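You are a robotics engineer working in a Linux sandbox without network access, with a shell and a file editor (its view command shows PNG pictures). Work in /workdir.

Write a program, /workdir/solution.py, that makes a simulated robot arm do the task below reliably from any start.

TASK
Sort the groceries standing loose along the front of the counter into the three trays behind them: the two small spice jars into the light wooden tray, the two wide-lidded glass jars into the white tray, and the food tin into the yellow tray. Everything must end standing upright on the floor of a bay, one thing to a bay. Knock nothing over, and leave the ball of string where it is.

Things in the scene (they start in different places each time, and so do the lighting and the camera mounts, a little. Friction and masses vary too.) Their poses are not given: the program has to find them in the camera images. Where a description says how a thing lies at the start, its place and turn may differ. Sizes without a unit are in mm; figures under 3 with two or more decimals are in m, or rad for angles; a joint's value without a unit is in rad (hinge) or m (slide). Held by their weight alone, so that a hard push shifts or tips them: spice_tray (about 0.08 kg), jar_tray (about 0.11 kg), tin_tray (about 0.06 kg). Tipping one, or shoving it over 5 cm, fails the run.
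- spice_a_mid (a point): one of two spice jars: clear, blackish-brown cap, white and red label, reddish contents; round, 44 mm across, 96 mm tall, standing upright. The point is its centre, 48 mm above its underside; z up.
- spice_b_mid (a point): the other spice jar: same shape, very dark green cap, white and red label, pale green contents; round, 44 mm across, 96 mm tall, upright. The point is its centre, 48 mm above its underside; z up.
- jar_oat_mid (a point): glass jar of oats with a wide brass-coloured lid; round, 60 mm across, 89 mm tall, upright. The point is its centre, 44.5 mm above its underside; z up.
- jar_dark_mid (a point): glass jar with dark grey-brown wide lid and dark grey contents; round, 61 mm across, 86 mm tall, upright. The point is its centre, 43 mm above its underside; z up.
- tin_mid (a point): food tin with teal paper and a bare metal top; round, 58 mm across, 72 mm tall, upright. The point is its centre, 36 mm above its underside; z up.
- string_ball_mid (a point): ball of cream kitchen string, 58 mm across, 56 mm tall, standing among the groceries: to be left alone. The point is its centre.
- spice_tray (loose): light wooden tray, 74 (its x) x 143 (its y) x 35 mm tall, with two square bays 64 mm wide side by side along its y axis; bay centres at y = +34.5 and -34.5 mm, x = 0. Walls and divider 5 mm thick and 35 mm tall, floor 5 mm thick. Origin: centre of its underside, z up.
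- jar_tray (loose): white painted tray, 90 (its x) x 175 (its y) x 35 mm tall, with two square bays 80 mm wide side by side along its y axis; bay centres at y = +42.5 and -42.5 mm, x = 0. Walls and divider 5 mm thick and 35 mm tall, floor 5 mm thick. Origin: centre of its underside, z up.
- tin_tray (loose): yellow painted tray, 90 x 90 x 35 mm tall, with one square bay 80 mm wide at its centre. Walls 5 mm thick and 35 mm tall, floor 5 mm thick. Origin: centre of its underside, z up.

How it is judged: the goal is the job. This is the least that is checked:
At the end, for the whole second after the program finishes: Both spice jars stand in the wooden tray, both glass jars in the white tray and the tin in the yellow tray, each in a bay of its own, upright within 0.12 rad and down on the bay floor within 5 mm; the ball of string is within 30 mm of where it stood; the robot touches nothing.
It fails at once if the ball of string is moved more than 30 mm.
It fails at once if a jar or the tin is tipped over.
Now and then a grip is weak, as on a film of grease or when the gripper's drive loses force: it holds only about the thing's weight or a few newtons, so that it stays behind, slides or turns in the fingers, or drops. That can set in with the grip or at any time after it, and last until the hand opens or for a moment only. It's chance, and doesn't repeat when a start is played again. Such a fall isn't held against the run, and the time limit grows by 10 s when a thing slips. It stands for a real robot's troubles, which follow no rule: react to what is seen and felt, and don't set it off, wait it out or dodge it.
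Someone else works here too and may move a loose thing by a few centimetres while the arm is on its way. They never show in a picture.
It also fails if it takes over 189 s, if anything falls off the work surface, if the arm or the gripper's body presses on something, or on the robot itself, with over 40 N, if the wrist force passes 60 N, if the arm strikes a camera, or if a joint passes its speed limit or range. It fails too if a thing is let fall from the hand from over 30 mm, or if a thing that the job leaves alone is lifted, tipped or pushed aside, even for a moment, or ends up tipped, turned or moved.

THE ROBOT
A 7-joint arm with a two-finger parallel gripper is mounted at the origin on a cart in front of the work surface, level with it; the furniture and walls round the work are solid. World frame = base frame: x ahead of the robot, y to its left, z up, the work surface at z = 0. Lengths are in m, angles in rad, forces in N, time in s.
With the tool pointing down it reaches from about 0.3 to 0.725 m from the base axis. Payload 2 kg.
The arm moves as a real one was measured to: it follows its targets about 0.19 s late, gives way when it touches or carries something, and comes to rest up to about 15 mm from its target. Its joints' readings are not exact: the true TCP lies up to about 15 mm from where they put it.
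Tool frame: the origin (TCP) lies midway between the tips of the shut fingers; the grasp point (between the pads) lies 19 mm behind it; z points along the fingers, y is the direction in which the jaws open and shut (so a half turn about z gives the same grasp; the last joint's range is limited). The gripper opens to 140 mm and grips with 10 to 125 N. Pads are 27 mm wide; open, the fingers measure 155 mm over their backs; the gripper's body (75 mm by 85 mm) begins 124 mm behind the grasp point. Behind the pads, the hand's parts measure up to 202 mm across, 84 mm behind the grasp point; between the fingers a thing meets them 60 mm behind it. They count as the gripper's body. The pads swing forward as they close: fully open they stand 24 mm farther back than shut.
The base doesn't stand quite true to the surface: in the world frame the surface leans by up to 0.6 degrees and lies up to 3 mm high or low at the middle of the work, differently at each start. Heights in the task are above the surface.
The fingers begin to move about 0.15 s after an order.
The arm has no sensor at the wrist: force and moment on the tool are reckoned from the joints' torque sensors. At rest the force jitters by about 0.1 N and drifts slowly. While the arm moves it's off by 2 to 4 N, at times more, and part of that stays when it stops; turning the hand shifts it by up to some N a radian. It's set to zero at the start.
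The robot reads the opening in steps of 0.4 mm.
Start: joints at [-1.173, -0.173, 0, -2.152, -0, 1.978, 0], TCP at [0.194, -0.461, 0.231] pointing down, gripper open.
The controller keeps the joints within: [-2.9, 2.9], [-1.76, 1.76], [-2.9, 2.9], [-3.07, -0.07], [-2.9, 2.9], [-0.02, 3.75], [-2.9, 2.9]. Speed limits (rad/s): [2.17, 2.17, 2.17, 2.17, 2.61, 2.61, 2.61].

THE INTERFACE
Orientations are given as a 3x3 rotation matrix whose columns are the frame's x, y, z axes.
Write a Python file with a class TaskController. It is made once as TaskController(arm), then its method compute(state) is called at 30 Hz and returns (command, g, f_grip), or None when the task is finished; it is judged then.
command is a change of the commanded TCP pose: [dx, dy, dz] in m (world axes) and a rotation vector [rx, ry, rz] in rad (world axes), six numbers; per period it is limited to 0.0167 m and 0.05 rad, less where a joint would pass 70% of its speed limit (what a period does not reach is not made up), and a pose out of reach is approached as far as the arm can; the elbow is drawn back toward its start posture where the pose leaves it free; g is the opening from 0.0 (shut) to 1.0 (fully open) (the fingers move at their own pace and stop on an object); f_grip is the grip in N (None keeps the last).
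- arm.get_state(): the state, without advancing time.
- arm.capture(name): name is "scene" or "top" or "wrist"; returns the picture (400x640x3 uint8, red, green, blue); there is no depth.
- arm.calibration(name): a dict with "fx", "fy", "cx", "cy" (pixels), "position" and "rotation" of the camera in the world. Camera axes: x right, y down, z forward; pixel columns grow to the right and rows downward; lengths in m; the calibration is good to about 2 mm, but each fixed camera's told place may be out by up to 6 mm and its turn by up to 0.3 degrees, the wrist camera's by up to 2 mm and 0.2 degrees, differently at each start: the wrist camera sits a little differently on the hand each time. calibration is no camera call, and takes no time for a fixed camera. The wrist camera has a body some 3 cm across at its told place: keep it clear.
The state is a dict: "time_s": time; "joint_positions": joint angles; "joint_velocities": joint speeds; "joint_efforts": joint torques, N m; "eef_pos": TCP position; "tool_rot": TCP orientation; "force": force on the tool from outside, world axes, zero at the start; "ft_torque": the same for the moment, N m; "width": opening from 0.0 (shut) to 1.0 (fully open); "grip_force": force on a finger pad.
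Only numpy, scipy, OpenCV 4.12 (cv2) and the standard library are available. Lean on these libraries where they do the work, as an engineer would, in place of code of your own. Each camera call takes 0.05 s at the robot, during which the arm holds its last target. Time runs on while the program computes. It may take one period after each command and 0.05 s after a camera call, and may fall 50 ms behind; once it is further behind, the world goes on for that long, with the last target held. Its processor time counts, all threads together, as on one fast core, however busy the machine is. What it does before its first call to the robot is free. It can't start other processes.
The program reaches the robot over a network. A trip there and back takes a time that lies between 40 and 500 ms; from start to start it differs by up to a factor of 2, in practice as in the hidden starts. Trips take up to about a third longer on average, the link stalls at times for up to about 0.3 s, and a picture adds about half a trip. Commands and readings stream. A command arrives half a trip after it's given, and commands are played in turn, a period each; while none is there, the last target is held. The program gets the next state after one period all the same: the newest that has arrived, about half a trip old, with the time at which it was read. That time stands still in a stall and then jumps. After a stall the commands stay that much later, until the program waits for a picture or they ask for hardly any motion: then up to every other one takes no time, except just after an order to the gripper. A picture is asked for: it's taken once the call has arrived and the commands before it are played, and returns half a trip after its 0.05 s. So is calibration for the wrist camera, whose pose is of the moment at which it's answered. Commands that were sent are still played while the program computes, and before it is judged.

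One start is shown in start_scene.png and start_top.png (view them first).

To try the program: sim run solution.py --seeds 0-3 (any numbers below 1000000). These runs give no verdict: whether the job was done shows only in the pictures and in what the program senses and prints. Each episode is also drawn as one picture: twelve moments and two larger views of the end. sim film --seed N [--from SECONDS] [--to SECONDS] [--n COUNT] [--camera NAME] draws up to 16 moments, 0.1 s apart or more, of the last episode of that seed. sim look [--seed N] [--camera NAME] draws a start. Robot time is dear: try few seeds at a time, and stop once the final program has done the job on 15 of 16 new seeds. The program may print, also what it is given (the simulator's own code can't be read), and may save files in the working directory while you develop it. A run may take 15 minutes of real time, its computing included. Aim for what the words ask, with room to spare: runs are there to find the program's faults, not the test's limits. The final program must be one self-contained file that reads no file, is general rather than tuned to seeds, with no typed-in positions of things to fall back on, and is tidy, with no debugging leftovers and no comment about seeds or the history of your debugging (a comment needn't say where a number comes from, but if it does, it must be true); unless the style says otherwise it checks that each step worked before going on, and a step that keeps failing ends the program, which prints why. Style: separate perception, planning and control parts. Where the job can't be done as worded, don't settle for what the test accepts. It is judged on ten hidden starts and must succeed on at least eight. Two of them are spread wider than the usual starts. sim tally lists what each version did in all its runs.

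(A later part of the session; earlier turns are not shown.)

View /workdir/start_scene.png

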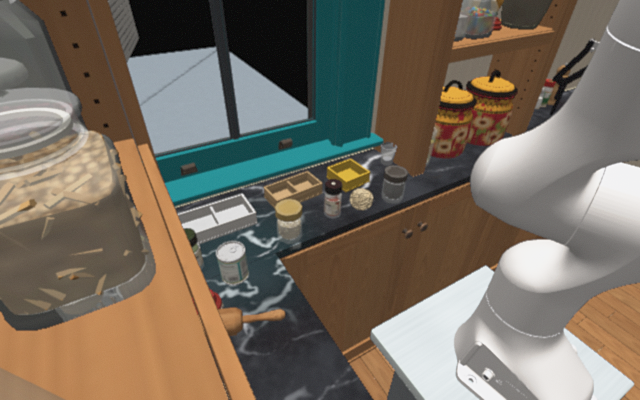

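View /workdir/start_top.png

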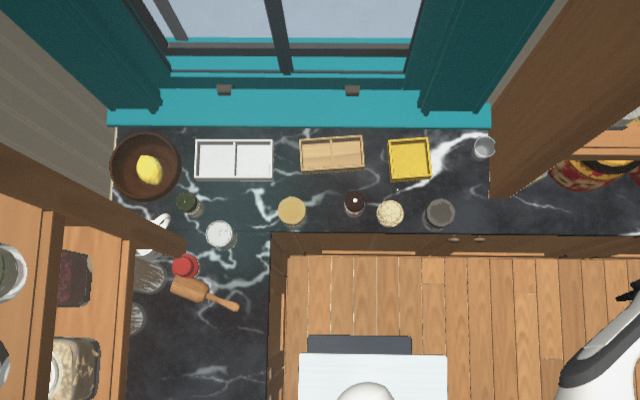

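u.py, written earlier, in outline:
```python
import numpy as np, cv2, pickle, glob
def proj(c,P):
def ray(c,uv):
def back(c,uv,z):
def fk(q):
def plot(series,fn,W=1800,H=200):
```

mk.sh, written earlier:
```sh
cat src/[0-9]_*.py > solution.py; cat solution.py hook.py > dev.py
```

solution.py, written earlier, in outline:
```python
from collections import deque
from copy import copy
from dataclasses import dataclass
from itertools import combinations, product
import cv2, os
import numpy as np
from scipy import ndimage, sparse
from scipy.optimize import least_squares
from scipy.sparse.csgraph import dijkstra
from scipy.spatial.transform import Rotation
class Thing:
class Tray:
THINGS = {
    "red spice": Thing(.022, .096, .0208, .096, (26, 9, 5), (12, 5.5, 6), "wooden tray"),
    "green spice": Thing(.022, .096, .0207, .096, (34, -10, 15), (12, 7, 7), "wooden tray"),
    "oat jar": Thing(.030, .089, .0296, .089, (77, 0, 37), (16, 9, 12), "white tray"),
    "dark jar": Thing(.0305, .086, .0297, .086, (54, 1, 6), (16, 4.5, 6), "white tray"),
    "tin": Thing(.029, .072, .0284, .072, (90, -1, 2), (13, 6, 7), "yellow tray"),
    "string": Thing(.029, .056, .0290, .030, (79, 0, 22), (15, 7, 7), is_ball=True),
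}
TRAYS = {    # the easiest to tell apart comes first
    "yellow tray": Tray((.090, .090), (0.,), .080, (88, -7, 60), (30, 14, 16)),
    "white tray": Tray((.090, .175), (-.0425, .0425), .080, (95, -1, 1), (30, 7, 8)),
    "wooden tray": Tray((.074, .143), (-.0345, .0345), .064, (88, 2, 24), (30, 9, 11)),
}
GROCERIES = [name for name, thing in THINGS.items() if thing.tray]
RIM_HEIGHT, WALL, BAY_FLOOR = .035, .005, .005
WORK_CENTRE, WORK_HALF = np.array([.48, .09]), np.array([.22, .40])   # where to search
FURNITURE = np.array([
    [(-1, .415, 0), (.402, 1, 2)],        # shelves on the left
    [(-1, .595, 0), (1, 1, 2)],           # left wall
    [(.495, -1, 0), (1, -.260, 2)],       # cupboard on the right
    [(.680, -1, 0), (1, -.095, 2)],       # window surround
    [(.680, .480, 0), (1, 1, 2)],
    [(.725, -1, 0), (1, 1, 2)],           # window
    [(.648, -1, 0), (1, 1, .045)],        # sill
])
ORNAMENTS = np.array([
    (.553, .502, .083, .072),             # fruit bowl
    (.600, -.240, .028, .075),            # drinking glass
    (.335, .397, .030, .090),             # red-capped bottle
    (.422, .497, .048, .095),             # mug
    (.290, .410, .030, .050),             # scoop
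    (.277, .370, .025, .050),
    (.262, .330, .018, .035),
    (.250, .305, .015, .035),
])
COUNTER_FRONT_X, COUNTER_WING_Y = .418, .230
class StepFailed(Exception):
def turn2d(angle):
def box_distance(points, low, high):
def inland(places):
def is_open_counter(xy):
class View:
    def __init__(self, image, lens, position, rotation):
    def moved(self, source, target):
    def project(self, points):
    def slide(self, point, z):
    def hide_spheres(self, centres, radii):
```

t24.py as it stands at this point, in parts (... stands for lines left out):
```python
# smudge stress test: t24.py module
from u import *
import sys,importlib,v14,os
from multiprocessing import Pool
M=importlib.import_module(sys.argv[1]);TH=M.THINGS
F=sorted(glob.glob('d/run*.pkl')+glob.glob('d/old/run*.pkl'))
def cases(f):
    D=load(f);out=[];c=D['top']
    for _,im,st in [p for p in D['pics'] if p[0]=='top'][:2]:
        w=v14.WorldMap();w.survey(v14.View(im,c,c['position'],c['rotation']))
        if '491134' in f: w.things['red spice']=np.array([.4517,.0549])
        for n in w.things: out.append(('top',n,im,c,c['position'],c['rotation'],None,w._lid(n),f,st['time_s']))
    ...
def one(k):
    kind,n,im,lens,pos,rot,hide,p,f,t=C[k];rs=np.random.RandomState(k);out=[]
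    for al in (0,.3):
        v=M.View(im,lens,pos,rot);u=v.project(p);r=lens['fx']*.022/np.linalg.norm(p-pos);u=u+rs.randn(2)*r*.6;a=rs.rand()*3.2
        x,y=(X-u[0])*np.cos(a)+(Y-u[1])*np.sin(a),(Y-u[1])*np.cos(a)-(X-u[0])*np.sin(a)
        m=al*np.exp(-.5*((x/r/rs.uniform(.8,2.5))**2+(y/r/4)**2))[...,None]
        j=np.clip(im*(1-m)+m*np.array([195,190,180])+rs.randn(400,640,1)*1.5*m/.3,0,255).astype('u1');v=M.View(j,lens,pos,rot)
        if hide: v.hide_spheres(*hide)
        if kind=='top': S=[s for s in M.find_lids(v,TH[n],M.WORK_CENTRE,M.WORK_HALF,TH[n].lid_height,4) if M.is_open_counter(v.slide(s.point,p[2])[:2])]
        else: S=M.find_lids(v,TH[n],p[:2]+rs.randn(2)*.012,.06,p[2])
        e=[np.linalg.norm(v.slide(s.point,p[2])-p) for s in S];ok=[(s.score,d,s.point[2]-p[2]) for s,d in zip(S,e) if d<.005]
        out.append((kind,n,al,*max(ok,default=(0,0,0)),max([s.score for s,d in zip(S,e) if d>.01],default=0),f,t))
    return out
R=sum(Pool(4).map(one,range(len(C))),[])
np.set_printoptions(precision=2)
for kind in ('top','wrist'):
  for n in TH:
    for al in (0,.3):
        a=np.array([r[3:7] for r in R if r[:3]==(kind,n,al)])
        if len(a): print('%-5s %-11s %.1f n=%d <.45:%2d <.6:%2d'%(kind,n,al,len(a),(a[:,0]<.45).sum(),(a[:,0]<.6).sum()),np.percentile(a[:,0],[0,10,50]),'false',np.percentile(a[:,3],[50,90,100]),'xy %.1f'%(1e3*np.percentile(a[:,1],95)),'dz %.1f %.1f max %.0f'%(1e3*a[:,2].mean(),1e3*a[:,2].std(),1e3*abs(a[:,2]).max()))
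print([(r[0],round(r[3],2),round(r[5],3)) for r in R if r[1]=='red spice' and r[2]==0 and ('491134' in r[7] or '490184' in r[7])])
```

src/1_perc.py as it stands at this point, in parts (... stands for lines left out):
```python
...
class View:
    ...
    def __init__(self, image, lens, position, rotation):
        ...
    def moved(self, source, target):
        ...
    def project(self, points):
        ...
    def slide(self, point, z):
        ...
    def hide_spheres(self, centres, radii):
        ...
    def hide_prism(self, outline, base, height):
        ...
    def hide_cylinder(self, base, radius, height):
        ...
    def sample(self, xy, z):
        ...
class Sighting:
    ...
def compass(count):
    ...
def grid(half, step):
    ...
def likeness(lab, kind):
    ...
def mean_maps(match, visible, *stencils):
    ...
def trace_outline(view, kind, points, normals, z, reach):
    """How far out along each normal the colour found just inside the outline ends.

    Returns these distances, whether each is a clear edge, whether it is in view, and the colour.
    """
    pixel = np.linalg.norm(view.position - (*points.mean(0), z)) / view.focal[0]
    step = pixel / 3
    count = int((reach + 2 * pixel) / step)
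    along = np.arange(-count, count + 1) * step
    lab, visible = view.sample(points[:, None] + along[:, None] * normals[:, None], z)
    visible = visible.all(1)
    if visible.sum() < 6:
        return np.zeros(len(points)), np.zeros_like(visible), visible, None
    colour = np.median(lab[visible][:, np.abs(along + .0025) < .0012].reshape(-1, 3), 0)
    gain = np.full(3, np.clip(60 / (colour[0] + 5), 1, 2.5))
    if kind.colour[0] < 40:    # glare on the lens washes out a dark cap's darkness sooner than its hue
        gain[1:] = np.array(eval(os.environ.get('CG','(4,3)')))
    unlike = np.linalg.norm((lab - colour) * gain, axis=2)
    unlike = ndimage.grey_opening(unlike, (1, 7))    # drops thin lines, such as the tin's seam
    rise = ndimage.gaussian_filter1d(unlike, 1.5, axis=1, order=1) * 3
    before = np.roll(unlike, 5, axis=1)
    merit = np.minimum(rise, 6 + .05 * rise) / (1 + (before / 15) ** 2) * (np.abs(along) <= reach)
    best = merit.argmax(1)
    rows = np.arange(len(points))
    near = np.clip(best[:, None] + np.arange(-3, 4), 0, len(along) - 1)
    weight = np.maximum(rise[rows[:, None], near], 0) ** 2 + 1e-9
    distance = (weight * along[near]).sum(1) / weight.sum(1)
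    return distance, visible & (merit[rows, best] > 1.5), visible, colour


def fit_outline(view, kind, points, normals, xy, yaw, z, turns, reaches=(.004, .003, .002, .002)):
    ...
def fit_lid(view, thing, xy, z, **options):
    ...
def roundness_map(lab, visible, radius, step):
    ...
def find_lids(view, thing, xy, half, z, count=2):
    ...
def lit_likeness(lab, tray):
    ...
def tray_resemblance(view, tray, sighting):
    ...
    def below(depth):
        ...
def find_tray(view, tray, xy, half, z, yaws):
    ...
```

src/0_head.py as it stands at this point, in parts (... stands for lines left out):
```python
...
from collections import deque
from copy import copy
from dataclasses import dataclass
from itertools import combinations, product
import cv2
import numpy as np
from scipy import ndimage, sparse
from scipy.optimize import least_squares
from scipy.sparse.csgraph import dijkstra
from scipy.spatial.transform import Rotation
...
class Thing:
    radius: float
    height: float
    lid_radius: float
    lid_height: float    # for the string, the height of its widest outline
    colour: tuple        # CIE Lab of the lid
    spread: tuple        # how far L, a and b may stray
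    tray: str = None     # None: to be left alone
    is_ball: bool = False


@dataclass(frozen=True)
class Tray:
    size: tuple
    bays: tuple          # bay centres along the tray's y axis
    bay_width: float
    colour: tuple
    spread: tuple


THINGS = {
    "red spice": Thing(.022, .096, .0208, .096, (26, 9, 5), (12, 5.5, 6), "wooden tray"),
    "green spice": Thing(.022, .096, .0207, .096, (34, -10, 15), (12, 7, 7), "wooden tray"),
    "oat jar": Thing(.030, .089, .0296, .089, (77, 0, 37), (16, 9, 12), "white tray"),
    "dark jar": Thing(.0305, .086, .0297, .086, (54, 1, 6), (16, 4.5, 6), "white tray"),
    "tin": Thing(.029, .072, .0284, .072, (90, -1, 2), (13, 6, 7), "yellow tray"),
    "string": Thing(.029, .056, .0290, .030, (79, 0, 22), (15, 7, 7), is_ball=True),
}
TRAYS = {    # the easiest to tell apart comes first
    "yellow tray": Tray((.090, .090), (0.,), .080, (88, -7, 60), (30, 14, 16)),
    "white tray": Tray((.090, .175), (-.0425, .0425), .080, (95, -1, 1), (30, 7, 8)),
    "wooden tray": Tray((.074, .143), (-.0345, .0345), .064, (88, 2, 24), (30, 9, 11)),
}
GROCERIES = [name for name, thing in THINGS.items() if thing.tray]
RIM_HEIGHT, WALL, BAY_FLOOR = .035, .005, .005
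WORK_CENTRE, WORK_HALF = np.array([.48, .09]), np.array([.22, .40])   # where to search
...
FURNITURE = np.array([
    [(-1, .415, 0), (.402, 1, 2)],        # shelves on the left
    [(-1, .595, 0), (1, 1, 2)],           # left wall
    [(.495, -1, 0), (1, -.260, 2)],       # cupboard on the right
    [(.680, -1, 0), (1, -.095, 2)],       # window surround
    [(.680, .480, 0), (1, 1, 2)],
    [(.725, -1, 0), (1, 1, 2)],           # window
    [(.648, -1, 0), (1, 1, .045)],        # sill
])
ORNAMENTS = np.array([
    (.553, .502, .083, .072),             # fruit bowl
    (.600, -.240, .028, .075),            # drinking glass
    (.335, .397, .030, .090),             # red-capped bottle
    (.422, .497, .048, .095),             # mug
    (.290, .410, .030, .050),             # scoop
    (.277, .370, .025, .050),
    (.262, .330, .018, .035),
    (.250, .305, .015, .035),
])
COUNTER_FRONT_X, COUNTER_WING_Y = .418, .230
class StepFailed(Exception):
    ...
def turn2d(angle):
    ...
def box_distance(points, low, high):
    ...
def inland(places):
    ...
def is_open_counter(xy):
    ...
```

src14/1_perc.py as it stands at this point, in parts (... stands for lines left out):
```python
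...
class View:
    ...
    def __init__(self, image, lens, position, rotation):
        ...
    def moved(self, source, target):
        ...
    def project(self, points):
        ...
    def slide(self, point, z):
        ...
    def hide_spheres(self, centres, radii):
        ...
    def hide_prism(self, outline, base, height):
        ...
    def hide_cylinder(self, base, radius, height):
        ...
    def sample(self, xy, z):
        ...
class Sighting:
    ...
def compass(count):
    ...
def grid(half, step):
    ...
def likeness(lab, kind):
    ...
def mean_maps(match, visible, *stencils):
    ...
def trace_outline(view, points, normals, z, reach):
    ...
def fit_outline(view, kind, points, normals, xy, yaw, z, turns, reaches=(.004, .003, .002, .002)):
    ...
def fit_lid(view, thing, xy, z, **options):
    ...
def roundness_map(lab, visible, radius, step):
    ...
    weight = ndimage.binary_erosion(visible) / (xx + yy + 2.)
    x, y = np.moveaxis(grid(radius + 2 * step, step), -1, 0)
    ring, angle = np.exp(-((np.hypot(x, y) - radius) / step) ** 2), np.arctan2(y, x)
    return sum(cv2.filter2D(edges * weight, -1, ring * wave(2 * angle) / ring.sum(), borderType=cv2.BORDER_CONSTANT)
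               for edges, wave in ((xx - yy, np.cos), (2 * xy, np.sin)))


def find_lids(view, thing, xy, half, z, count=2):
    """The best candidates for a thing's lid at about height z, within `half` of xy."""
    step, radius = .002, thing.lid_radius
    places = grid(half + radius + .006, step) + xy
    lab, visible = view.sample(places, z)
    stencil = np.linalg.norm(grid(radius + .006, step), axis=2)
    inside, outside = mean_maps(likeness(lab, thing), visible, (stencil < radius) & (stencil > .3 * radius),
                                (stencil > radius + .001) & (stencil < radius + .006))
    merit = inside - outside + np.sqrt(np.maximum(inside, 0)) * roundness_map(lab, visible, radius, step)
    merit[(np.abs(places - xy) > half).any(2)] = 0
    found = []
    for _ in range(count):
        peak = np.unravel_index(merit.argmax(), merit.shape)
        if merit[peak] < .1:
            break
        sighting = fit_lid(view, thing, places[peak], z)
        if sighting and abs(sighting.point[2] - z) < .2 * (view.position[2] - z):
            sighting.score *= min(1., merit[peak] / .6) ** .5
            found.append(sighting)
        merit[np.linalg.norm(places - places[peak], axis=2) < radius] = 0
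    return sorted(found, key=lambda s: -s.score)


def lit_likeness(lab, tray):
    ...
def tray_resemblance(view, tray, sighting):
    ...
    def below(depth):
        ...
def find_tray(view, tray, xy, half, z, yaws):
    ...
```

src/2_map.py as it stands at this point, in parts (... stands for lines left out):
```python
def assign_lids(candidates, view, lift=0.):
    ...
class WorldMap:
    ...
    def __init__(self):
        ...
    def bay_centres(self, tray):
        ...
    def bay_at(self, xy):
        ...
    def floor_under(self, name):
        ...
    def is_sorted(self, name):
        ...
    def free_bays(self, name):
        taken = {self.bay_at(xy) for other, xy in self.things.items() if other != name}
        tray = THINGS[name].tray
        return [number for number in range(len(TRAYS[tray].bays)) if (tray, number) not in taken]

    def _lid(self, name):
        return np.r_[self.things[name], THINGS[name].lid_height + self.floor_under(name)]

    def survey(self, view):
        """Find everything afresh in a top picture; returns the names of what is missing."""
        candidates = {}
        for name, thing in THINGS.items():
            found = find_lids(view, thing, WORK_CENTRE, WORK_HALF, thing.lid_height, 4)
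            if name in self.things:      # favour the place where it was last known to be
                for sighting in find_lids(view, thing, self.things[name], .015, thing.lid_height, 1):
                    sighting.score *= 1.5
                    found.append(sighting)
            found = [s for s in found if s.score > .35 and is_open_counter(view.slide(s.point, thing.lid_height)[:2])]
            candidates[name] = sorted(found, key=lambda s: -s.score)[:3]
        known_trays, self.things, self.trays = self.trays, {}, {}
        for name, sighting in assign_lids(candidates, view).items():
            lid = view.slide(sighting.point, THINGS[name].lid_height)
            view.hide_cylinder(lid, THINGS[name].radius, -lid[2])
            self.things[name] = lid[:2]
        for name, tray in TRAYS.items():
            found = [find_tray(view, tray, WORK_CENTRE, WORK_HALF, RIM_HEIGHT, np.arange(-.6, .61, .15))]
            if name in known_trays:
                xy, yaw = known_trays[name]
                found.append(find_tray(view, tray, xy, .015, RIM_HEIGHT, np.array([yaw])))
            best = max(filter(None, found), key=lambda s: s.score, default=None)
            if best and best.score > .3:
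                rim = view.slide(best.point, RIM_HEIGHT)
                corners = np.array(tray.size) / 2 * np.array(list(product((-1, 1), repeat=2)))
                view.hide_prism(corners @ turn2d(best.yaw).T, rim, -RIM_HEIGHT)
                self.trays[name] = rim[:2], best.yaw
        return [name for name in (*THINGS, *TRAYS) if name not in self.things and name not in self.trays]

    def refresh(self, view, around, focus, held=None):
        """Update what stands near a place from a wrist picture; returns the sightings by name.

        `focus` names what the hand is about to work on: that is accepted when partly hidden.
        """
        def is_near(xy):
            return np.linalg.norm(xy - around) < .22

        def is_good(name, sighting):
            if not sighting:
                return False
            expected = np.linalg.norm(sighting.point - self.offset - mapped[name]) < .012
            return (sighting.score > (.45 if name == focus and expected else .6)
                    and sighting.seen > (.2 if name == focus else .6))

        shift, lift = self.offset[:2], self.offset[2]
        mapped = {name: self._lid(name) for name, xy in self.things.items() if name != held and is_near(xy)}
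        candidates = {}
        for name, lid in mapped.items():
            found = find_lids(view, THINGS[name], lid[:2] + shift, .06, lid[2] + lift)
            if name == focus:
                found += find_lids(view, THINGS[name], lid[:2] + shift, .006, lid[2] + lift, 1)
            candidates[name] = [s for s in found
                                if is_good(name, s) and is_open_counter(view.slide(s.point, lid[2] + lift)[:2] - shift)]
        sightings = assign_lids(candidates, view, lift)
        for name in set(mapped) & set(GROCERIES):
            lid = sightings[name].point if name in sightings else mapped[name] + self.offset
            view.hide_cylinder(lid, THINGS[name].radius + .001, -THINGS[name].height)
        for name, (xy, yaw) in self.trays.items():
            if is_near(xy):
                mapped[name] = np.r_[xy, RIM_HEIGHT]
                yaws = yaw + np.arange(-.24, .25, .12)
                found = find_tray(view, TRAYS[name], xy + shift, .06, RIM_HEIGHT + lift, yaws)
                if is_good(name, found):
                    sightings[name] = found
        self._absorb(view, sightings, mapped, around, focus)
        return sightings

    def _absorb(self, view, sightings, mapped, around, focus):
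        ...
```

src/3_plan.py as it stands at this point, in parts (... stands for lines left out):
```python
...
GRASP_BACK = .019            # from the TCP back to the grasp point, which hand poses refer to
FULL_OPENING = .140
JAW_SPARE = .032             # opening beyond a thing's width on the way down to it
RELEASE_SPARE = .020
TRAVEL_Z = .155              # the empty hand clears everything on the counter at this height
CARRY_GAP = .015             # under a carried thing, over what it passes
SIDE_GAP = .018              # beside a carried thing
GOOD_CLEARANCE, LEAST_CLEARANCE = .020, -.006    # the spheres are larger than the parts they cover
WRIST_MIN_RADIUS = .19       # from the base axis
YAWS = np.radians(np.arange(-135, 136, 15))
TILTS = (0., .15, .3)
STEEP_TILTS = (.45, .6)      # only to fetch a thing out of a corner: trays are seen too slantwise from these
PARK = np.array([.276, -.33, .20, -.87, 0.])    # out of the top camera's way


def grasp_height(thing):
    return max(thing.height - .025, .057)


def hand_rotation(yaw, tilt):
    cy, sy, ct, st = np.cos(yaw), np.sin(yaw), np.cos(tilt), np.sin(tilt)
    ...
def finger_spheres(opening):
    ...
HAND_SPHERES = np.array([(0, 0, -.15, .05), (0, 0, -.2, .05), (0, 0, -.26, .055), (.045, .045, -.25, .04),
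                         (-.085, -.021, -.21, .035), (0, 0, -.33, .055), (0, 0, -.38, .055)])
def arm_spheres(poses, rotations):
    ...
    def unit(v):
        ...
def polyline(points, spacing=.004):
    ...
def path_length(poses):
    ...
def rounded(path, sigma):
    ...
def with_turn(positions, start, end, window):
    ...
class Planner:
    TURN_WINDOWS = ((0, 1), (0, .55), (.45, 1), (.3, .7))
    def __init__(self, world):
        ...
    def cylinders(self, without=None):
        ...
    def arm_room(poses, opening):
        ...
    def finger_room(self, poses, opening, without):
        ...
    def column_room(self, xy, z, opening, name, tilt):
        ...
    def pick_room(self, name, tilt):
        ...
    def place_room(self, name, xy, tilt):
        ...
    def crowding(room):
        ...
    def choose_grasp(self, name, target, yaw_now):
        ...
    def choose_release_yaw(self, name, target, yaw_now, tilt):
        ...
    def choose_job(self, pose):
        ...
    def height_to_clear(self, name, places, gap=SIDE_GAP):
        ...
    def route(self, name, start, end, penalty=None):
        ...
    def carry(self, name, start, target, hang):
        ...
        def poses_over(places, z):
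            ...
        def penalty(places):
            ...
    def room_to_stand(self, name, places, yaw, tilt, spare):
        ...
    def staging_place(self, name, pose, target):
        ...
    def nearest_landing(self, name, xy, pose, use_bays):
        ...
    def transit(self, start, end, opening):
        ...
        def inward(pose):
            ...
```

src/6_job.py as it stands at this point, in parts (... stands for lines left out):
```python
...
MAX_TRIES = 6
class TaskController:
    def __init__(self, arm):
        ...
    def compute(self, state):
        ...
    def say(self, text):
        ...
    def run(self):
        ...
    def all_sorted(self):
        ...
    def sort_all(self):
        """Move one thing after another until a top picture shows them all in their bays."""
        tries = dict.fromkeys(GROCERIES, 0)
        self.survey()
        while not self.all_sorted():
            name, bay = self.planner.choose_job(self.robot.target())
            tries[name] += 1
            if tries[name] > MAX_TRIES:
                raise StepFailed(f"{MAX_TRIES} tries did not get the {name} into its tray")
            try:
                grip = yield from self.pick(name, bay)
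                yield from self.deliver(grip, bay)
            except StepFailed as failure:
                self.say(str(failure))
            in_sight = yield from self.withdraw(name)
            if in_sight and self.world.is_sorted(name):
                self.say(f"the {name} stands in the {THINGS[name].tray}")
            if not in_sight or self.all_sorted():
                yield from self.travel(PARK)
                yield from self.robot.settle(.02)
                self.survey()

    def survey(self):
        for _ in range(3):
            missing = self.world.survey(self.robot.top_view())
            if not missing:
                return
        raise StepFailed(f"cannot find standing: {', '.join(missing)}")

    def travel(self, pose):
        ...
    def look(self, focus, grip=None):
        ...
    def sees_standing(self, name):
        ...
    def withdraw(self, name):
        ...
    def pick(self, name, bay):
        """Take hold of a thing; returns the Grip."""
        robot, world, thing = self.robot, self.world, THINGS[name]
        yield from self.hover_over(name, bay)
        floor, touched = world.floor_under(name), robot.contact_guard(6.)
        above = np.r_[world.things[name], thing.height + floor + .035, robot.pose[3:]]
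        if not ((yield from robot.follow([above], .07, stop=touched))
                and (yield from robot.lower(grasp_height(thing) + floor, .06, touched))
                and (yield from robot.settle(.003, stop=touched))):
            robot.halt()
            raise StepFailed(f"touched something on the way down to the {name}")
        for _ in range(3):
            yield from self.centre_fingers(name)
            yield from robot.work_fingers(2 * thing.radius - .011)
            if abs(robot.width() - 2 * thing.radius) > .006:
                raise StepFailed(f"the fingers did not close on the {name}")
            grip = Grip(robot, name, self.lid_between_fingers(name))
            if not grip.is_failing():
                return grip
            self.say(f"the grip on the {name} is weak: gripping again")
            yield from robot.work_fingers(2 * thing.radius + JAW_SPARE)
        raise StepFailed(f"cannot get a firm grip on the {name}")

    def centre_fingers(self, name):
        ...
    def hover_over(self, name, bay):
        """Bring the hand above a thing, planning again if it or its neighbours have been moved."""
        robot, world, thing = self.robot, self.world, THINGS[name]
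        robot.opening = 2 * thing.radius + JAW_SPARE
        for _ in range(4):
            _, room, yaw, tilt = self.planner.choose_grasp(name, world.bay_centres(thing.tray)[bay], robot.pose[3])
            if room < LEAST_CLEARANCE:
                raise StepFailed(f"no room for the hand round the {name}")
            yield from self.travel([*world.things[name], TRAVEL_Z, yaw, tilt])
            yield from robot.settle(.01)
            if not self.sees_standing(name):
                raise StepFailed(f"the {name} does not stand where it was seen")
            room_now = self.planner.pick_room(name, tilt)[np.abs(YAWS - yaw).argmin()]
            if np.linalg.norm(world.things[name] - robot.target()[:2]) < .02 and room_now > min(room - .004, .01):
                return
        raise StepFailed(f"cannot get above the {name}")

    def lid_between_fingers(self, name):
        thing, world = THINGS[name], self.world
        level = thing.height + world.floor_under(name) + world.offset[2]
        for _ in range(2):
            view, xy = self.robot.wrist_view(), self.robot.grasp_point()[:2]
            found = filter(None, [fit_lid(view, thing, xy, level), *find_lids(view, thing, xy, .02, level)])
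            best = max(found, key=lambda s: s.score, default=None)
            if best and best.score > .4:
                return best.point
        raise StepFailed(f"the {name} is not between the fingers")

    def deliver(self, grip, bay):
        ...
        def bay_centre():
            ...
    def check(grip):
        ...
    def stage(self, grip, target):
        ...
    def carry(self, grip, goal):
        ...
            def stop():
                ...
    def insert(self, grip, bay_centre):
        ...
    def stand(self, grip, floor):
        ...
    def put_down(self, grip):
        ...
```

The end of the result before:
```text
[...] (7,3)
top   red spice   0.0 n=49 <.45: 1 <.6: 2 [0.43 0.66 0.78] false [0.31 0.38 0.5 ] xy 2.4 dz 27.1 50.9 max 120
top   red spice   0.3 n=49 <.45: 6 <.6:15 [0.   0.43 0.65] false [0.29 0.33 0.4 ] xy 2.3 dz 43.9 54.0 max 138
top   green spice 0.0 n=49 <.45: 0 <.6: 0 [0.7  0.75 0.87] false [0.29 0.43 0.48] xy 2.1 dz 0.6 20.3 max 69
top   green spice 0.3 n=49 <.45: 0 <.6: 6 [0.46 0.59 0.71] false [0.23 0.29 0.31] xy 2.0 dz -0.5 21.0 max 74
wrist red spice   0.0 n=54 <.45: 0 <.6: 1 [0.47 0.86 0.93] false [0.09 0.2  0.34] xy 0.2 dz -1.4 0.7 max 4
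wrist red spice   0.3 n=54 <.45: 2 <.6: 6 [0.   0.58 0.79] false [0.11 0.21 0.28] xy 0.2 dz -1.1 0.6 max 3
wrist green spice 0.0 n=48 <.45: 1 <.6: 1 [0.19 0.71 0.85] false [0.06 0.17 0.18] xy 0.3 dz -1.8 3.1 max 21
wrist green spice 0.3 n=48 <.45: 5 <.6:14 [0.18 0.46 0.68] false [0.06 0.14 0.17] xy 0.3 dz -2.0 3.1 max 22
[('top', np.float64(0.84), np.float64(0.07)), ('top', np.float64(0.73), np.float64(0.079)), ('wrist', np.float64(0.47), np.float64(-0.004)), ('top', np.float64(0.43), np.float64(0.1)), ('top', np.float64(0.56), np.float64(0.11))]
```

```bash
cd /workdir && python3 - <<'E'
t=open('t24.py').read()
t=t.replace("        out.append((kind,n,al,*max(ok","        G=M.grid(.05,.0005)+p[:2];crop=cv2.remap(j,v.project(np.dstack([G,np.full(G.shape[:2],p[2])])).astype('f4'),None,1)\n        out.append((kind,n,al,*max(ok").replace("default=0),f,t))","default=0),f,t,crop))")
t=t.replace("    last=-9\n","""    last=-9;prev=None
    for gt,n,dl in D['grip']:
        if dl is None or np.abs(dl).max()>0 or 'spice' not in n or gt<last+3: continue
        last=gt;_,im,st=min(D['pics'],key=lambda p:abs(p[2]['time_s']-gt));R=st['tool_rot'];g=st['eef_pos']-.019*R[:,2];cam=(D['lens'],st['eef_pos']+R@D['mount'][0],R@D['mount'][1])
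        s=v14.find_lids(v14.View(im,*cam),v14.THINGS[n],g[:2],.02,g[2]+.025)
        if s and st['grip_force']>20: out.append(('hand',n,im,*cam,None,s[0].point,f,gt))
    last=-9
""").replace("        else: S=M","        elif kind=='hand': S=[s for s in [M.fit_lid(v,TH[n],p[:2],p[2])] if s]\n        else: S=M").replace("('top','wrist'):","('top','wrist','hand'):")
t+='''
B=[cv2.putText(r[9].copy(),'%s %.1f %.2f'%(r[0],r[2],r[3]),(2,14),0,.5,(255,255,0)) for r in R if r[3]<.45][:32];B+=[R[0][9]*0]*(-len(B)%8 if B else 8)
cv2.imwrite('m.png',np.vstack([np.hstack(B[i:i+8]) for i in range(0,len(B),8)])[...,::-1])
'''
open('t24.py','w').write(t)
E
rm d/cases.pkl; export OMP_NUM_THREADS=1; python3 t24.py v14 red green | grep hand; CG="(4.5,3)" python3 t24.py solution red green
```

View /workdir/m.png

```text
hand  red spice   0.0 n=49 <.45: 0 <.6: 0 [0.79 0.89 0.97] false [0. 0. 0.] xy 0.0 dz -0.0 0.0 max 0
hand  red spice   0.3 n=49 <.45: 0 <.6: 4 [0.54 0.61 0.78] false [0. 0. 0.] xy 0.2 dz 0.6 0.4 max 2
hand  green spice 0.0 n=61 <.45: 0 <.6: 1 [0.58 0.75 0.86] false [0. 0. 0.] xy 0.0 dz -0.0 0.1 max 0
hand  green spice 0.3 n=61 <.45: 0 <.6: 6 [0.47 0.6  0.7 ] false [0. 0. 0.] xy 0.1 dz 0.4 0.2 max 1
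top   red spice   0.0 n=49 <.45: 0 <.6: 3 [0.51 0.65 0.75] false [0.33 0.39 0.51] xy 2.4 dz 35.7 57.0 max 123
top   red spice   0.3 n=49 <.45: 7 <.6:16 [0.   0.38 0.64] false [0.3  0.34 0.4 ] xy 1.9 dz 53.6 52.2 max 123
top   green spice 0.0 n=49 <.45: 0 <.6: 0 [0.67 0.75 0.85] false [0.3  0.43 0.47] xy 2.0 dz 0.9 20.3 max 76
top   green spice 0.3 n=49 <.45: 0 <.6: 5 [0.47 0.6  0.69] false [0.25 0.31 0.33] xy 2.1 dz 1.9 19.9 max 84
wrist red spice   0.0 n=54 <.45: 0 <.6: 1 [0.46 0.87 0.95] false [0.1  0.19 0.39] xy 0.2 dz -1.0 0.6 max 3
wrist red spice   0.3 n=54 <.45: 2 <.6: 5 [0.   0.64 0.8 ] false [0.1  0.18 0.28] xy 0.1 dz -0.5 0.6 max 2
wrist green spice 0.0 n=48 <.45: 1 <.6: 1 [0.24 0.72 0.84] false [0.08 0.17 0.2 ] xy 0.2 dz -1.4 3.0 max 21
wrist green spice 0.3 n=48 <.45: 5 <.6:13 [0.17 0.46 0.7 ] false [0.07 0.15 0.2 ] xy 0.2 dz -1.5 2.8 max 20
hand  red spice   0.0 n=49 <.45: 0 <.6: 0 [0.76 0.87 0.95] false [0. 0. 0.] xy 0.1 dz -0.8 0.3 max 2
hand  red spice   0.3 n=49 <.45: 0 <.6: 0 [0.62 0.72 0.79] false [0. 0. 0.] xy 0.2 dz -0.5 0.4 max 1
hand  green spice 0.0 n=61 <.45: 0 <.6: 1 [0.55 0.69 0.83] false [0. 0. 0.] xy 0.4 dz -1.2 0.8 max 5
hand  green spice 0.3 n=61 <.45: 0 <.6:10 [0.5  0.57 0.67] false [0. 0. 0.] xy 0.3 dz -1.1 0.7 max 3
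[('top', np.float64(0.79), np.float64(0.069)), ('top', np.float64(0.72), np.float64(0.094)), ('wrist', np.float64(0.46), np.float64(-0.002)), ('top', np.float64(0.51), np.float64(0.104)), ('top', np.float64(0.51), np.float64(0.123))]
```

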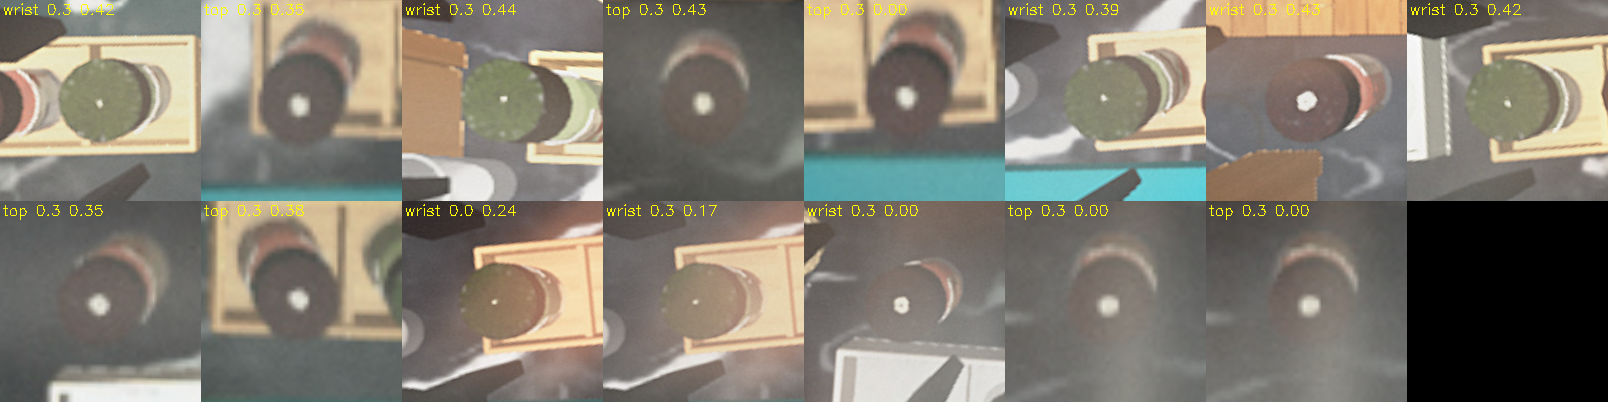

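```bash
cd /workdir && python3 - <<'E'
def sub(f,a,b):
    s=open(f).read();assert s.count(a)==1,(f,a);open(f,'w').write(s.replace(a,b))
P='src/1_perc.py';H='src/0_head.py';M='src/2_map.py';J='src/6_job.py';PL='src/3_plan.py'
sub(P,"""    if kind.colour[0] < 40:    # glare on the lens washes out a dark cap's darkness sooner than its hue
        gain[1:] = np.array(eval(os.environ.get('CG','(4,3)')))
""","""    if kind.colour[0] < 45:    # through a smudged lens a dark cap stands out by its hue alone
        gain[1:] = 4.5, 3
""")
sub(H,"""    "red spice": Thing(.022, .096, .0208, .096, (26, 9, 5), (12, 5.5, 6), "wooden tray"),
    "green spice": Thing(.022, .096, .0207, .096, (34, -10, 15), (12, 7, 7), "wooden tray"),
""","""    "red spice": Thing(.022, .096, .0207, .096, (29, 8.5, 5), (15, 5.5, 6), "wooden tray", has_spot=True),
    "green spice": Thing(.022, .096, .0206, .096, (39, -9, 15), (17, 7, 7), "wooden tray"),
""")
sub(H,"    is_ball: bool = False\n","    is_ball: bool = False\n    has_spot: bool = False    # a white spot in the middle of the lid\n")
sub(P,"def find_lids(",'''def spot_map(lab, radius, step):
    """At every place, from 0 to 1, how clearly it is a white spot on a darker lid."""
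    lightness, distance = cv2.blur(lab[..., 0], (3, 3)), np.linalg.norm(grid(radius, step), axis=2)
    around = cv2.dilate(lightness, np.uint8((distance > .5 * radius) & (distance < .75 * radius)))
    return np.clip((lightness - around - 8) / 12, 0, 1)


def find_lids(''')
sub(P,"""    merit[(np.abs(places - xy) > half).any(2)] = 0
    found = []
""","""    spots = spot_map(lab, radius, step) * (inside > .15) * thing.has_spot
    merit += spots
    merit[(np.abs(places - xy) > half).any(2)] = 0
    found = []
""")
sub(P,"""            found.append(sighting)
        merit[""","""            found.append(sighting)
        if spots[peak]:
            found.append(Sighting(np.r_[places[peak], z], 0., .62 * spots[peak], visible[peak] * 1.))
        merit[""")
# map: split survey into clearing and searching
s=open(M).read();a=s.index('    def survey(self, view):');b=s.index('    def refresh(')
s=s[:a]+'''    def missing(self):
        return [name for name in (*THINGS, *TRAYS) if name not in self.things and name not in self.trays]

    def survey(self, view):
        """Find everything afresh in a top picture."""
        last_things, last_trays, self.things, self.trays = self.things, self.trays, {}, {}
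        self.search(view, last_things, last_trays)

    def search(self, view, last_things=(), last_trays=()):
        """Look all over a picture, posed in the map's frame, for what the map lacks."""
        def is_free(xy):
            return is_open_counter(xy) and all(np.linalg.norm(xy - other) > .035 for other in self.things.values())

        candidates = {}
        for name in filter(THINGS.get, self.missing()):
            thing = THINGS[name]
            found = find_lids(view, thing, WORK_CENTRE, WORK_HALF, thing.lid_height, 4)
            if name in last_things:      # favour the place where it was last known to be
                for sighting in find_lids(view, thing, last_things[name], .015, thing.lid_height, 1):
                    sighting.score *= 1.3
                    found.append(sighting)
            found = [s for s in found if s.score > .45 and is_free(view.slide(s.point, thing.lid_height)[:2])]
            candidates[name] = sorted(found, key=lambda s: -s.score)[:3]
        for name, sighting in assign_lids(candidates, view).items():
            self.things[name] = view.slide(sighting.point, THINGS[name].lid_height)[:2]
        for name, xy in self.things.items():
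            view.hide_cylinder(np.r_[xy, 0], THINGS[name].radius, THINGS[name].lid_height)
        for name, tray in TRAYS.items():
            if name not in self.trays:
                found = [find_tray(view, tray, WORK_CENTRE, WORK_HALF, RIM_HEIGHT, np.arange(-.6, .61, .15))]
                if name in last_trays:
                    found.append(find_tray(view, tray, last_trays[name][0], .015, RIM_HEIGHT, last_trays[name][1:]))
                best = max(filter(None, found), key=lambda s: s.score, default=None)
                if not best or best.score < .4:
                    continue
                self.trays[name] = view.slide(best.point, RIM_HEIGHT)[:2], best.yaw
            xy, yaw = self.trays[name]
            corners = np.array(tray.size) / 2 * np.array(list(product((-1, 1), repeat=2)))
            view.hide_prism(corners @ turn2d(yaw).T, np.r_[xy, 0], RIM_HEIGHT)

'''+s[b:];open(M,'w').write(s)
sub(PL,"    # out of the top camera's way\n","    # out of the top camera's way\nLOOKOUTS = np.array([(.52, y, .22, 0., 0.) for y in (-.06, .10, .26)])    # for searching with the wrist camera\n")
sub(J,"        self.survey()\n        while","        yield from self.survey()\n        while")
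sub(J,"                self.survey()\n","                yield from self.survey()\n")
sub(J,'''        for _ in range(3):
            missing = self.world.survey(self.robot.top_view())
            if not missing:
                return
        raise StepFailed(f"cannot find standing: {', '.join(missing)}")
''','''        """Map the counter with the top camera, and search with the wrist camera for what that misses."""
        robot, world = self.robot, self.world
        world.survey(robot.top_view())
        for lookout in LOOKOUTS:
            if not world.missing():
                return
            self.say(f"searching for: {', '.join(world.missing())}")
            yield from self.travel(lookout)
            yield from robot.settle(.01)
            view = robot.wrist_view()
            robot.hide_fingers(view)
            world.search(view.moved((world.offset, np.eye(3)), (np.zeros(3), np.eye(3))))
        if world.missing():
            raise StepFailed(f"cannot find standing: {', '.join(world.missing())}")
''')
sub(J,'''            yield from self.travel([*world.things[name], TRAVEL_Z, yaw, tilt])
            yield from robot.settle(.01)
            if not self.sees_standing(name):
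                raise StepFailed(f"the {name} does not stand where it was seen")
''','''            yield from self.travel([*world.things[name], TRAVEL_Z, yaw, tilt])
            yield from robot.settle(.01)
            if not self.sees_standing(name):
                yield from self.look_from_aside(name)
''')
sub(J,'''    def lid_between_fingers(''','''    def look_from_aside(self, name):
        """Find a thing from other viewpoints, in which it falls on other parts of the lens, and return above it."""
        pose = self.robot.target()
        for lookout in sorted(LOOKOUTS, key=lambda lookout: np.linalg.norm(lookout[:2] - pose[:2]))[:2]:
            self.say(f"cannot see the {name}: looking from aside")
            yield from self.travel(lookout)
            yield from self.robot.settle(.01)
            if self.sees_standing(name):
                yield from self.travel([*self.world.things[name], *pose[2:]])
                yield from self.robot.settle(.01)
                return
        raise StepFailed(f"the {name} does not stand where it was seen")

    def lid_between_fingers(''')
sub(M,"        mapped = {name: self._lid(name) for name, xy in self.things.items() if name != held and is_near(xy)}\n",
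"        mapped = {name: self._lid(name) for name, xy in self.things.items()\n                  if name == focus or (name != held and is_near(xy))}\n")
import re
for f in ('t17.py','t14.py','t7.py'):
    t=open(f).read();t=re.sub(r'm=w\.survey\((.*?\)\))(;|\n)',r'm=w.survey(\1 or w.missing()\2',t);open(f,'w').write(t)
E
grep -n "w.survey" t17.py t14.py t7.py; sh mk.sh; export OMP_NUM_THREADS=1; python3 t24.py solution;  python3 -c "
from solution import *
print(Planner.arm_room(LOOKOUTS,.14))
P=Planner(WorldMap())
for a in [PARK,np.array([.194,-.461,.25,-1.173,0]),np.array([.47,.39,.155,.8,.6]),np.array([.47,-.21,.155,-.5,.3])]:
  for b in LOOKOUTS: print(round(P.arm_room(P.transit(a,b,.14),.14).min(),3),round(P.arm_room(P.transit(b,a,.09),.09).min(),3))
"
```

```text
t17.py:14:        m=w.survey(M.View(aug(im,g),c,c['position'],c['rotation'])) or w.missing()
t14.py:6:    w=WorldMap();m=w.survey(View(im,c,c['position'],c['rotation'])) or w.missing();P=Planner(w)
t7.py:14:        w=WorldMap();m=w.survey(View(im,D['top'],D['top']['position'],D['top']['rotation'])) or w.missing()
top   red spice   0.0 n=49 <.45: 0 <.6: 0 [0.62 0.68 0.76] false [0.42 0.48 0.62] xy 2.3 dz 42.6 55.8 max 128
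top   red spice   0.3 n=49 <.45: 0 <.6: 0 [0.62 0.62 0.73] false [0.4  0.45 0.48] xy 2.1 dz 38.8 50.8 max 119
top   green spice 0.0 n=49 <.45: 0 <.6: 0 [0.66 0.74 0.84] false [0.37 0.5  0.52] xy 1.9 dz 7.0 20.2 max 82
top   green spice 0.3 n=49 <.45: 0 <.6: 0 [0.66 0.68 0.77] false [0.32 0.44 0.48] xy 2.0 dz 7.1 19.5 max 75
top   oat jar     0.0 n=49 <.45: 0 <.6: 0 [0.76 0.85 0.91] false [0.71 0.76 0.82] xy 1.7 dz 7.9 12.3 max 30
top   oat jar     0.3 n=49 <.45: 0 <.6: 0 [0.64 0.73 0.8 ] false [0.71 0.76 0.82] xy 1.7 dz 9.2 11.8 max 31
top   dark jar    0.0 n=49 <.45: 0 <.6: 8 [0.5  0.57 0.88] false [0.39 0.62 0.72] xy 1.7 dz -1.6 11.0 max 29
top   dark jar    0.3 n=49 <.45: 4 <.6: 9 [0.   0.52 0.87] false [0.31 0.63 0.72] xy 1.7 dz 2.5 11.7 max 43
top   tin         0.0 n=49 <.45: 0 <.6: 0 [0.62 0.71 0.82] false [0.25 0.31 0.35] xy 1.7 dz 27.6 14.9 max 50
top   tin         0.3 n=49 <.45: 0 <.6: 0 [0.63 0.72 0.82] false [0.26 0.31 0.35] xy 1.6 dz 27.8 14.8 max 50
top   string      0.0 n=49 <.45: 0 <.6: 0 [0.81 0.85 0.92] false [0.78 0.88 0.91] xy 0.0 dz 47.1 9.3 max 64
top   string      0.3 n=49 <.45: 0 <.6: 0 [0.75 0.81 0.87] false [0.79 0.9  0.92] xy 0.1 dz 47.6 9.0 max 64
wrist red spice   0.0 n=54 <.45: 0 <.6: 0 [0.63 0.87 0.95] false [0.16 0.53 0.62] xy 0.2 dz 0.3 0.6 max 1
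wrist red spice   0.3 n=54 <.45: 0 <.6: 0 [0.61 0.79 0.89] false [0.13 0.28 0.62] xy 0.2 dz 0.8 0.6 max 2
wrist green spice 0.0 n=48 <.45: 1 <.6: 1 [0.4  0.82 0.89] false [0.1  0.2  0.23] xy 0.2 dz -0.3 3.0 max 20
wrist green spice 0.3 n=48 <.45: 1 <.6: 1 [0.4  0.78 0.84] false [0.15 0.23 0.28] xy 0.2 dz -0.3 2.8 max 19
wrist oat jar     0.0 n=48 <.45: 0 <.6: 0 [0.71 0.81 0.95] false [0.04 0.16 0.52] xy 0.0 dz 0.0 0.0 max 0
wrist oat jar     0.3 n=48 <.45: 0 <.6: 0 [0.67 0.79 0.89] false [0.04 0.13 0.46] xy 0.1 dz 0.1 0.1 max 0
wrist dark jar    0.0 n=51 <.45: 0 <.6: 0 [0.61 0.78 0.91] false [0.1  0.26 0.53] xy 0.1 dz 0.0 0.1 max 0
wrist dark jar    0.3 n=51 <.45: 0 <.6: 0 [0.63 0.73 0.86] false [0.13 0.26 0.45] xy 0.2 dz 0.2 0.4 max 2
wrist tin         0.0 n=52 <.45: 0 <.6: 0 [0.76 0.87 0.96] false [0.   0.22 0.35] xy 0.0 dz -0.0 0.0 max 0
wrist tin         0.3 n=52 <.45: 0 <.6: 0 [0.78 0.85 0.95] false [0.   0.25 0.58] xy 0.0 dz 0.0 0.1 max 0
hand  red spice   0.0 n=49 <.45: 0 <.6: 0 [0.81 0.89 0.94] false [0. 0. 0.] xy 0.1 dz 0.0 0.3 max 1
hand  red spice   0.3 n=49 <.45: 0 <.6: 0 [0.74 0.84 0.89] false [0. 0. 0.] xy 0.2 dz 0.3 0.4 max 1
hand  green spice 0.0 n=61 <.45: 0 <.6: 0 [0.69 0.79 0.86] false [0. 0. 0.] xy 0.4 dz -0.5 0.9 max 5
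hand  green spice 0.3 n=61 <.45: 0 <.6: 0 [0.69 0.76 0.83] false [0. 0. 0.] xy 0.3 dz -0.3 0.6 max 3
[('top', np.float64(0.79), np.float64(0.076)), ('top', np.float64(0.69), np.float64(0.098)), ('wrist', np.float64(0.63), np.float64(-0.001)), ('top', np.float64(0.64), np.float64(0.11)), ('top', np.float64(0.62), np.float64(0.128))]
[0.075      0.12       0.05566742]
0.062 0.062
0.071 0.071
0.056 0.056
0.075 0.075
0.071 0.071
0.056 0.056
Traceback (most recent call last):
  File "<string>", line 6, in <module>
    for b in LOOKOUTS: print(round(P.arm_room(P.transit(a,b,.14),.14).min(),3),round(P.arm_room(P.transit(b,a,.09),.09).min(),3))
                                                                                                ~~~~~~~~~^^^^^^^^^
  File "/workdir/solution.py", line 828, in transit
    raise StepFailed("no way past the furniture")
solution.StepFailed: no way past the furniture
```

```bash
cd /workdir && cat > t25.py <<'E'
from u import *
from solution import *
C=pickle.load(open('d/cases.pkl','rb'));t=THINGS['red spice'];B=[];T=[]
for kind,n,im,lens,pos,rot,hide,p,f,tt in C:
    if kind=='hand' or (kind=='top' and n!='red spice'): continue
    v=View(im,lens,pos,rot)
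    if hide: v.hide_spheres(*hide)
    z=p[2] if n=='red spice' else .096
    places=grid(WORK_HALF if kind=='top' else .15,.002)+(WORK_CENTRE if kind=='top' else p[:2]);lab,vis=v.sample(places,z)
    st=np.linalg.norm(grid(.027,.002),axis=2);ins,=mean_maps(likeness(lab,t),vis,(st<.0207)&(st>.006))
    L=lab[...,0];ring=np.uint8((st>.0104)&(st<.0155));S=cv2.blur(L,(3,3))-cv2.dilate(cv2.blur(L,(3,3)),ring);E=cv2.erode(L,np.ones((3,3)))-cv2.dilate(cv2.blur(L,(3,3)),ring)
    lb,k=ndimage.label((S>14)&(ins>.15))
    for i in range(1,k+1):
        q=ndimage.maximum_position(S,lb,i)
        if not is_open_counter(places[q]): continue
        crop=cv2.remap(im,v.project(np.dstack([grid(.03,.0005)+places[q],np.full((121,121),z)])).astype('f4'),None,1)
        if ins[q]>.6 and S[q]>30: T.append((S[q],E[lb==i].max(),ins[q]));continue
        B.append(cv2.putText(crop,'%s %d %d %.2f'%(kind[0],S[q],E[lb==i].max(),ins[q]),(2,12),0,.42,(255,255,0)))
print(len(T),np.min(T,0),len(B));B=B[:96];B+=[B[0]*0]*(-len(B)%12)
cv2.imwrite('m.png',np.vstack([np.hstack(B[i:i+12]) for i in range(0,len(B),12)])[...,::-1])
E
python3 t25.py
```

View /workdir/m.png

```text
132 [55.117   0.6039  0.6034] 111
```

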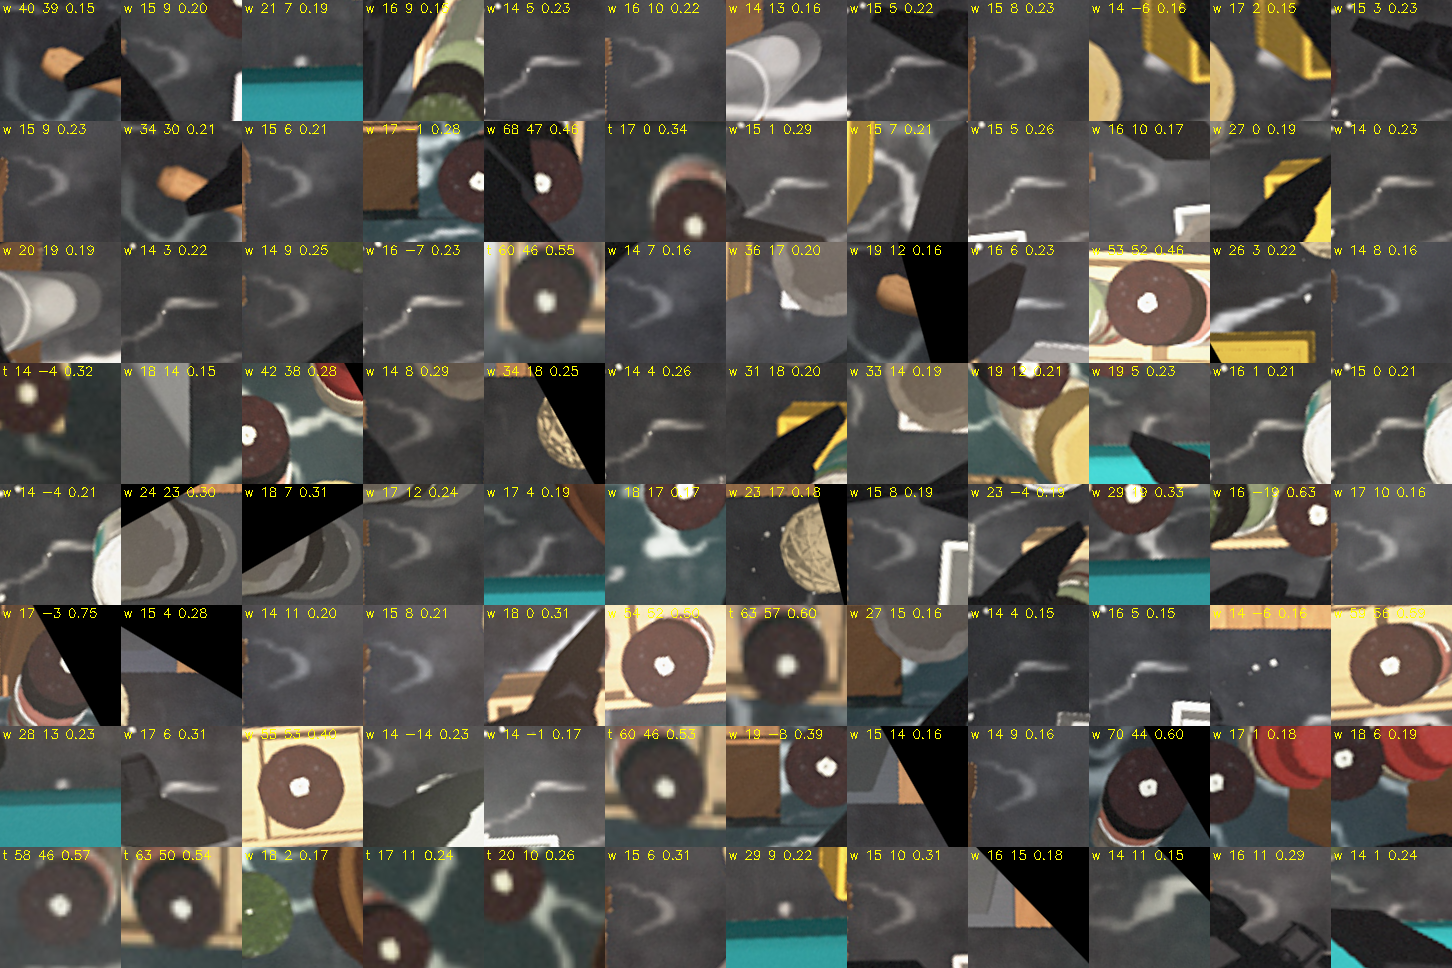

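```bash
cd /workdir && python3 - <<'E'
def sub(f,a,b):
    s=open(f).read();assert s.count(a)==1,(f,a);open(f,'w').write(s.replace(a,b))
P='src/1_perc.py'
sub(P,'''def spot_map(lab, radius, step):
    """At every place, from 0 to 1, how clearly it is a white spot on a darker lid."""
''','''def spot_map(lab, visible, radius, step):
    """At every place, by how much it is lighter than all of a ring round it."""
''')
sub(P,'''    around = cv2.dilate(lightness, np.uint8((distance > .5 * radius) & (distance < .75 * radius)))
    return np.clip((lightness - around - 8) / 12, 0, 1)
''','''    ring = np.uint8((distance > .5 * radius) & (distance < .75 * radius))
    return lightness - cv2.dilate(np.where(visible, lightness, 100), ring)
''')
sub(P,'''    merit = inside - outside + np.sqrt(np.maximum(inside, 0)) * roundness_map(lab, visible, radius, step)
    spots = spot_map(lab, radius, step) * (inside > .15) * thing.has_spot
    merit += spots
''','''    right_colour = np.sqrt(np.maximum(inside, 0))
    spots = np.interp(right_colour * spot_map(lab, visible, radius, step), (14, 26), (0, 1)) * thing.has_spot
    merit = inside - outside + right_colour * roundness_map(lab, visible, radius, step) + spots
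''')
sub(P,".62 * spots[peak], visible[peak] * 1.))",".62 * spots[peak], 1.))")
E
sh mk.sh; export OMP_NUM_THREADS=1; python3 t24.py solution red; python3 t17.py solution top; cat > t26.py <<'E'
# wrist search for a thing missing from the map, on logged hover pictures
from u import *
from solution import *
from multiprocessing import Pool
import time
def one(f):
    D=load(f);out=[]
    for L in [l for l in D['looks'] if l[1][2]>.15][::3]:
        _,im,st=min(D['pics'],key=lambda p:abs(p[2]['time_s']-L[0]));R=st['tool_rot'];g=st['eef_pos']-.019*R[:,2]
        if st['grip_force']>1: continue
        for n in [*THINGS,*TRAYS]:
            v=View(im,D['lens'],st['eef_pos']+R@D['mount'][0]-L[2],R@D['mount'][1]);fs=finger_spheres(st['width']*.14);v.hide_spheres(g-L[2]+fs[:,:3]@R.T,fs[:,3])
            w=WorldMap();w.things={k:a for k,a in L[4].items() if k in THINGS and k!=n};w.trays={k:a for k,a in L[5].items() if k!=n};w.search(v)
            p=w.things.get(n,w.trays.get(n,[None])[0]);out.append((n,np.linalg.norm(L[4][n]-L[1][:2]),-1 if p is None else np.linalg.norm(p-L[4][n]),f,L[0],p))
    return out
R=sum(Pool(4).map(one,glob.glob('d/run*.pkl')+glob.glob('d/old/run*.pkl')),[])
for n in [*THINGS,*TRAYS]:
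    a=np.array([r[1:3] for r in R if r[0]==n]);near=a[:,0]<.13
    print(n,'near',near.sum(),'found',((a[:,1]>=0)&(a[:,1]<.03)&near).sum(),'| all',len(a),'false',(a[:,1]>.03).sum(),[r[5].round(2) for r in R if r[0]==n and r[2]>.03][:8])
E
python3 t26.py
```

```text
top   red spice   0.0 n=49 <.45: 0 <.6: 0 [0.62 0.68 0.76] false [0.43 0.47 0.58] xy 2.3 dz 42.6 55.8 max 128
top   red spice   0.3 n=49 <.45: 2 <.6: 3 [0.34 0.62 0.73] false [0.41 0.46 0.48] xy 2.3 dz 43.9 53.5 max 126
wrist red spice   0.0 n=54 <.45: 0 <.6: 0 [0.63 0.87 0.95] false [0.11 0.22 0.39] xy 0.2 dz 0.2 0.5 max 1
wrist red spice   0.3 n=54 <.45: 1 <.6: 1 [0.   0.79 0.89] false [0.15 0.23 0.35] xy 0.2 dz 0.7 0.6 max 2
hand  red spice   0.0 n=49 <.45: 0 <.6: 0 [0.81 0.89 0.94] false [0. 0. 0.] xy 0.1 dz 0.0 0.3 max 1
hand  red spice   0.3 n=49 <.45: 0 <.6: 0 [0.76 0.84 0.88] false [0. 0. 0.] xy 0.2 dz 0.3 0.4 max 1
[('top', np.float64(0.79), np.float64(0.076)), ('top', np.float64(0.69), np.float64(0.098)), ('wrist', np.float64(0.63), np.float64(-0.001)), ('top', np.float64(0.64), np.float64(0.11)), ('top', np.float64(0.62), np.float64(0.128))]
red spice near 39 found 31 | all 96 false 1 [array([0.52, 0.23])]
green spice near 28 found 28 | all 96 false 0 []
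oat jar near 26 found 25 | all 96 false 1 [array([0.45, 0.13])]
dark jar near 42 found 41 | all 96 false 2 [array([0.58, 0.2 ]), array([ 0.57, -0.06])]
tin near 30 found 29 | all 96 false 5 [array([0.55, 0.09]), array([0.54, 0.06]), array([ 0.56, -0.09]), array([ 0.52, -0.14]), array([0.58, 0.05])]
string near 22 found 20 | all 96 false 2 [array([ 0.55, -0.11]), array([0.59, 0.33])]
yellow tray near 13 found 13 | all 96 false 0 []
white tray near 23 found 23 | all 96 false 0 []
wooden tray near 23 found 23 | all 96 false 1 [array([0.39, 0.11])]
Traceback (most recent call last):
  File "/workdir/t17.py", line 48, in <module>
    L=[l for l in D['looks'] if l[0]<T[1][2]['time_s']][-1];J.append((f,1,T[1][1],D['top'],({k:a for k,a in L[4].items() if k in TH},L[5])))
      ~~~~~~~~~~~~~~~~~~~~~~~~~~~~~~~~~~~~~~~~~~~~~~~~~^^^^
IndexError: list index out of range
```

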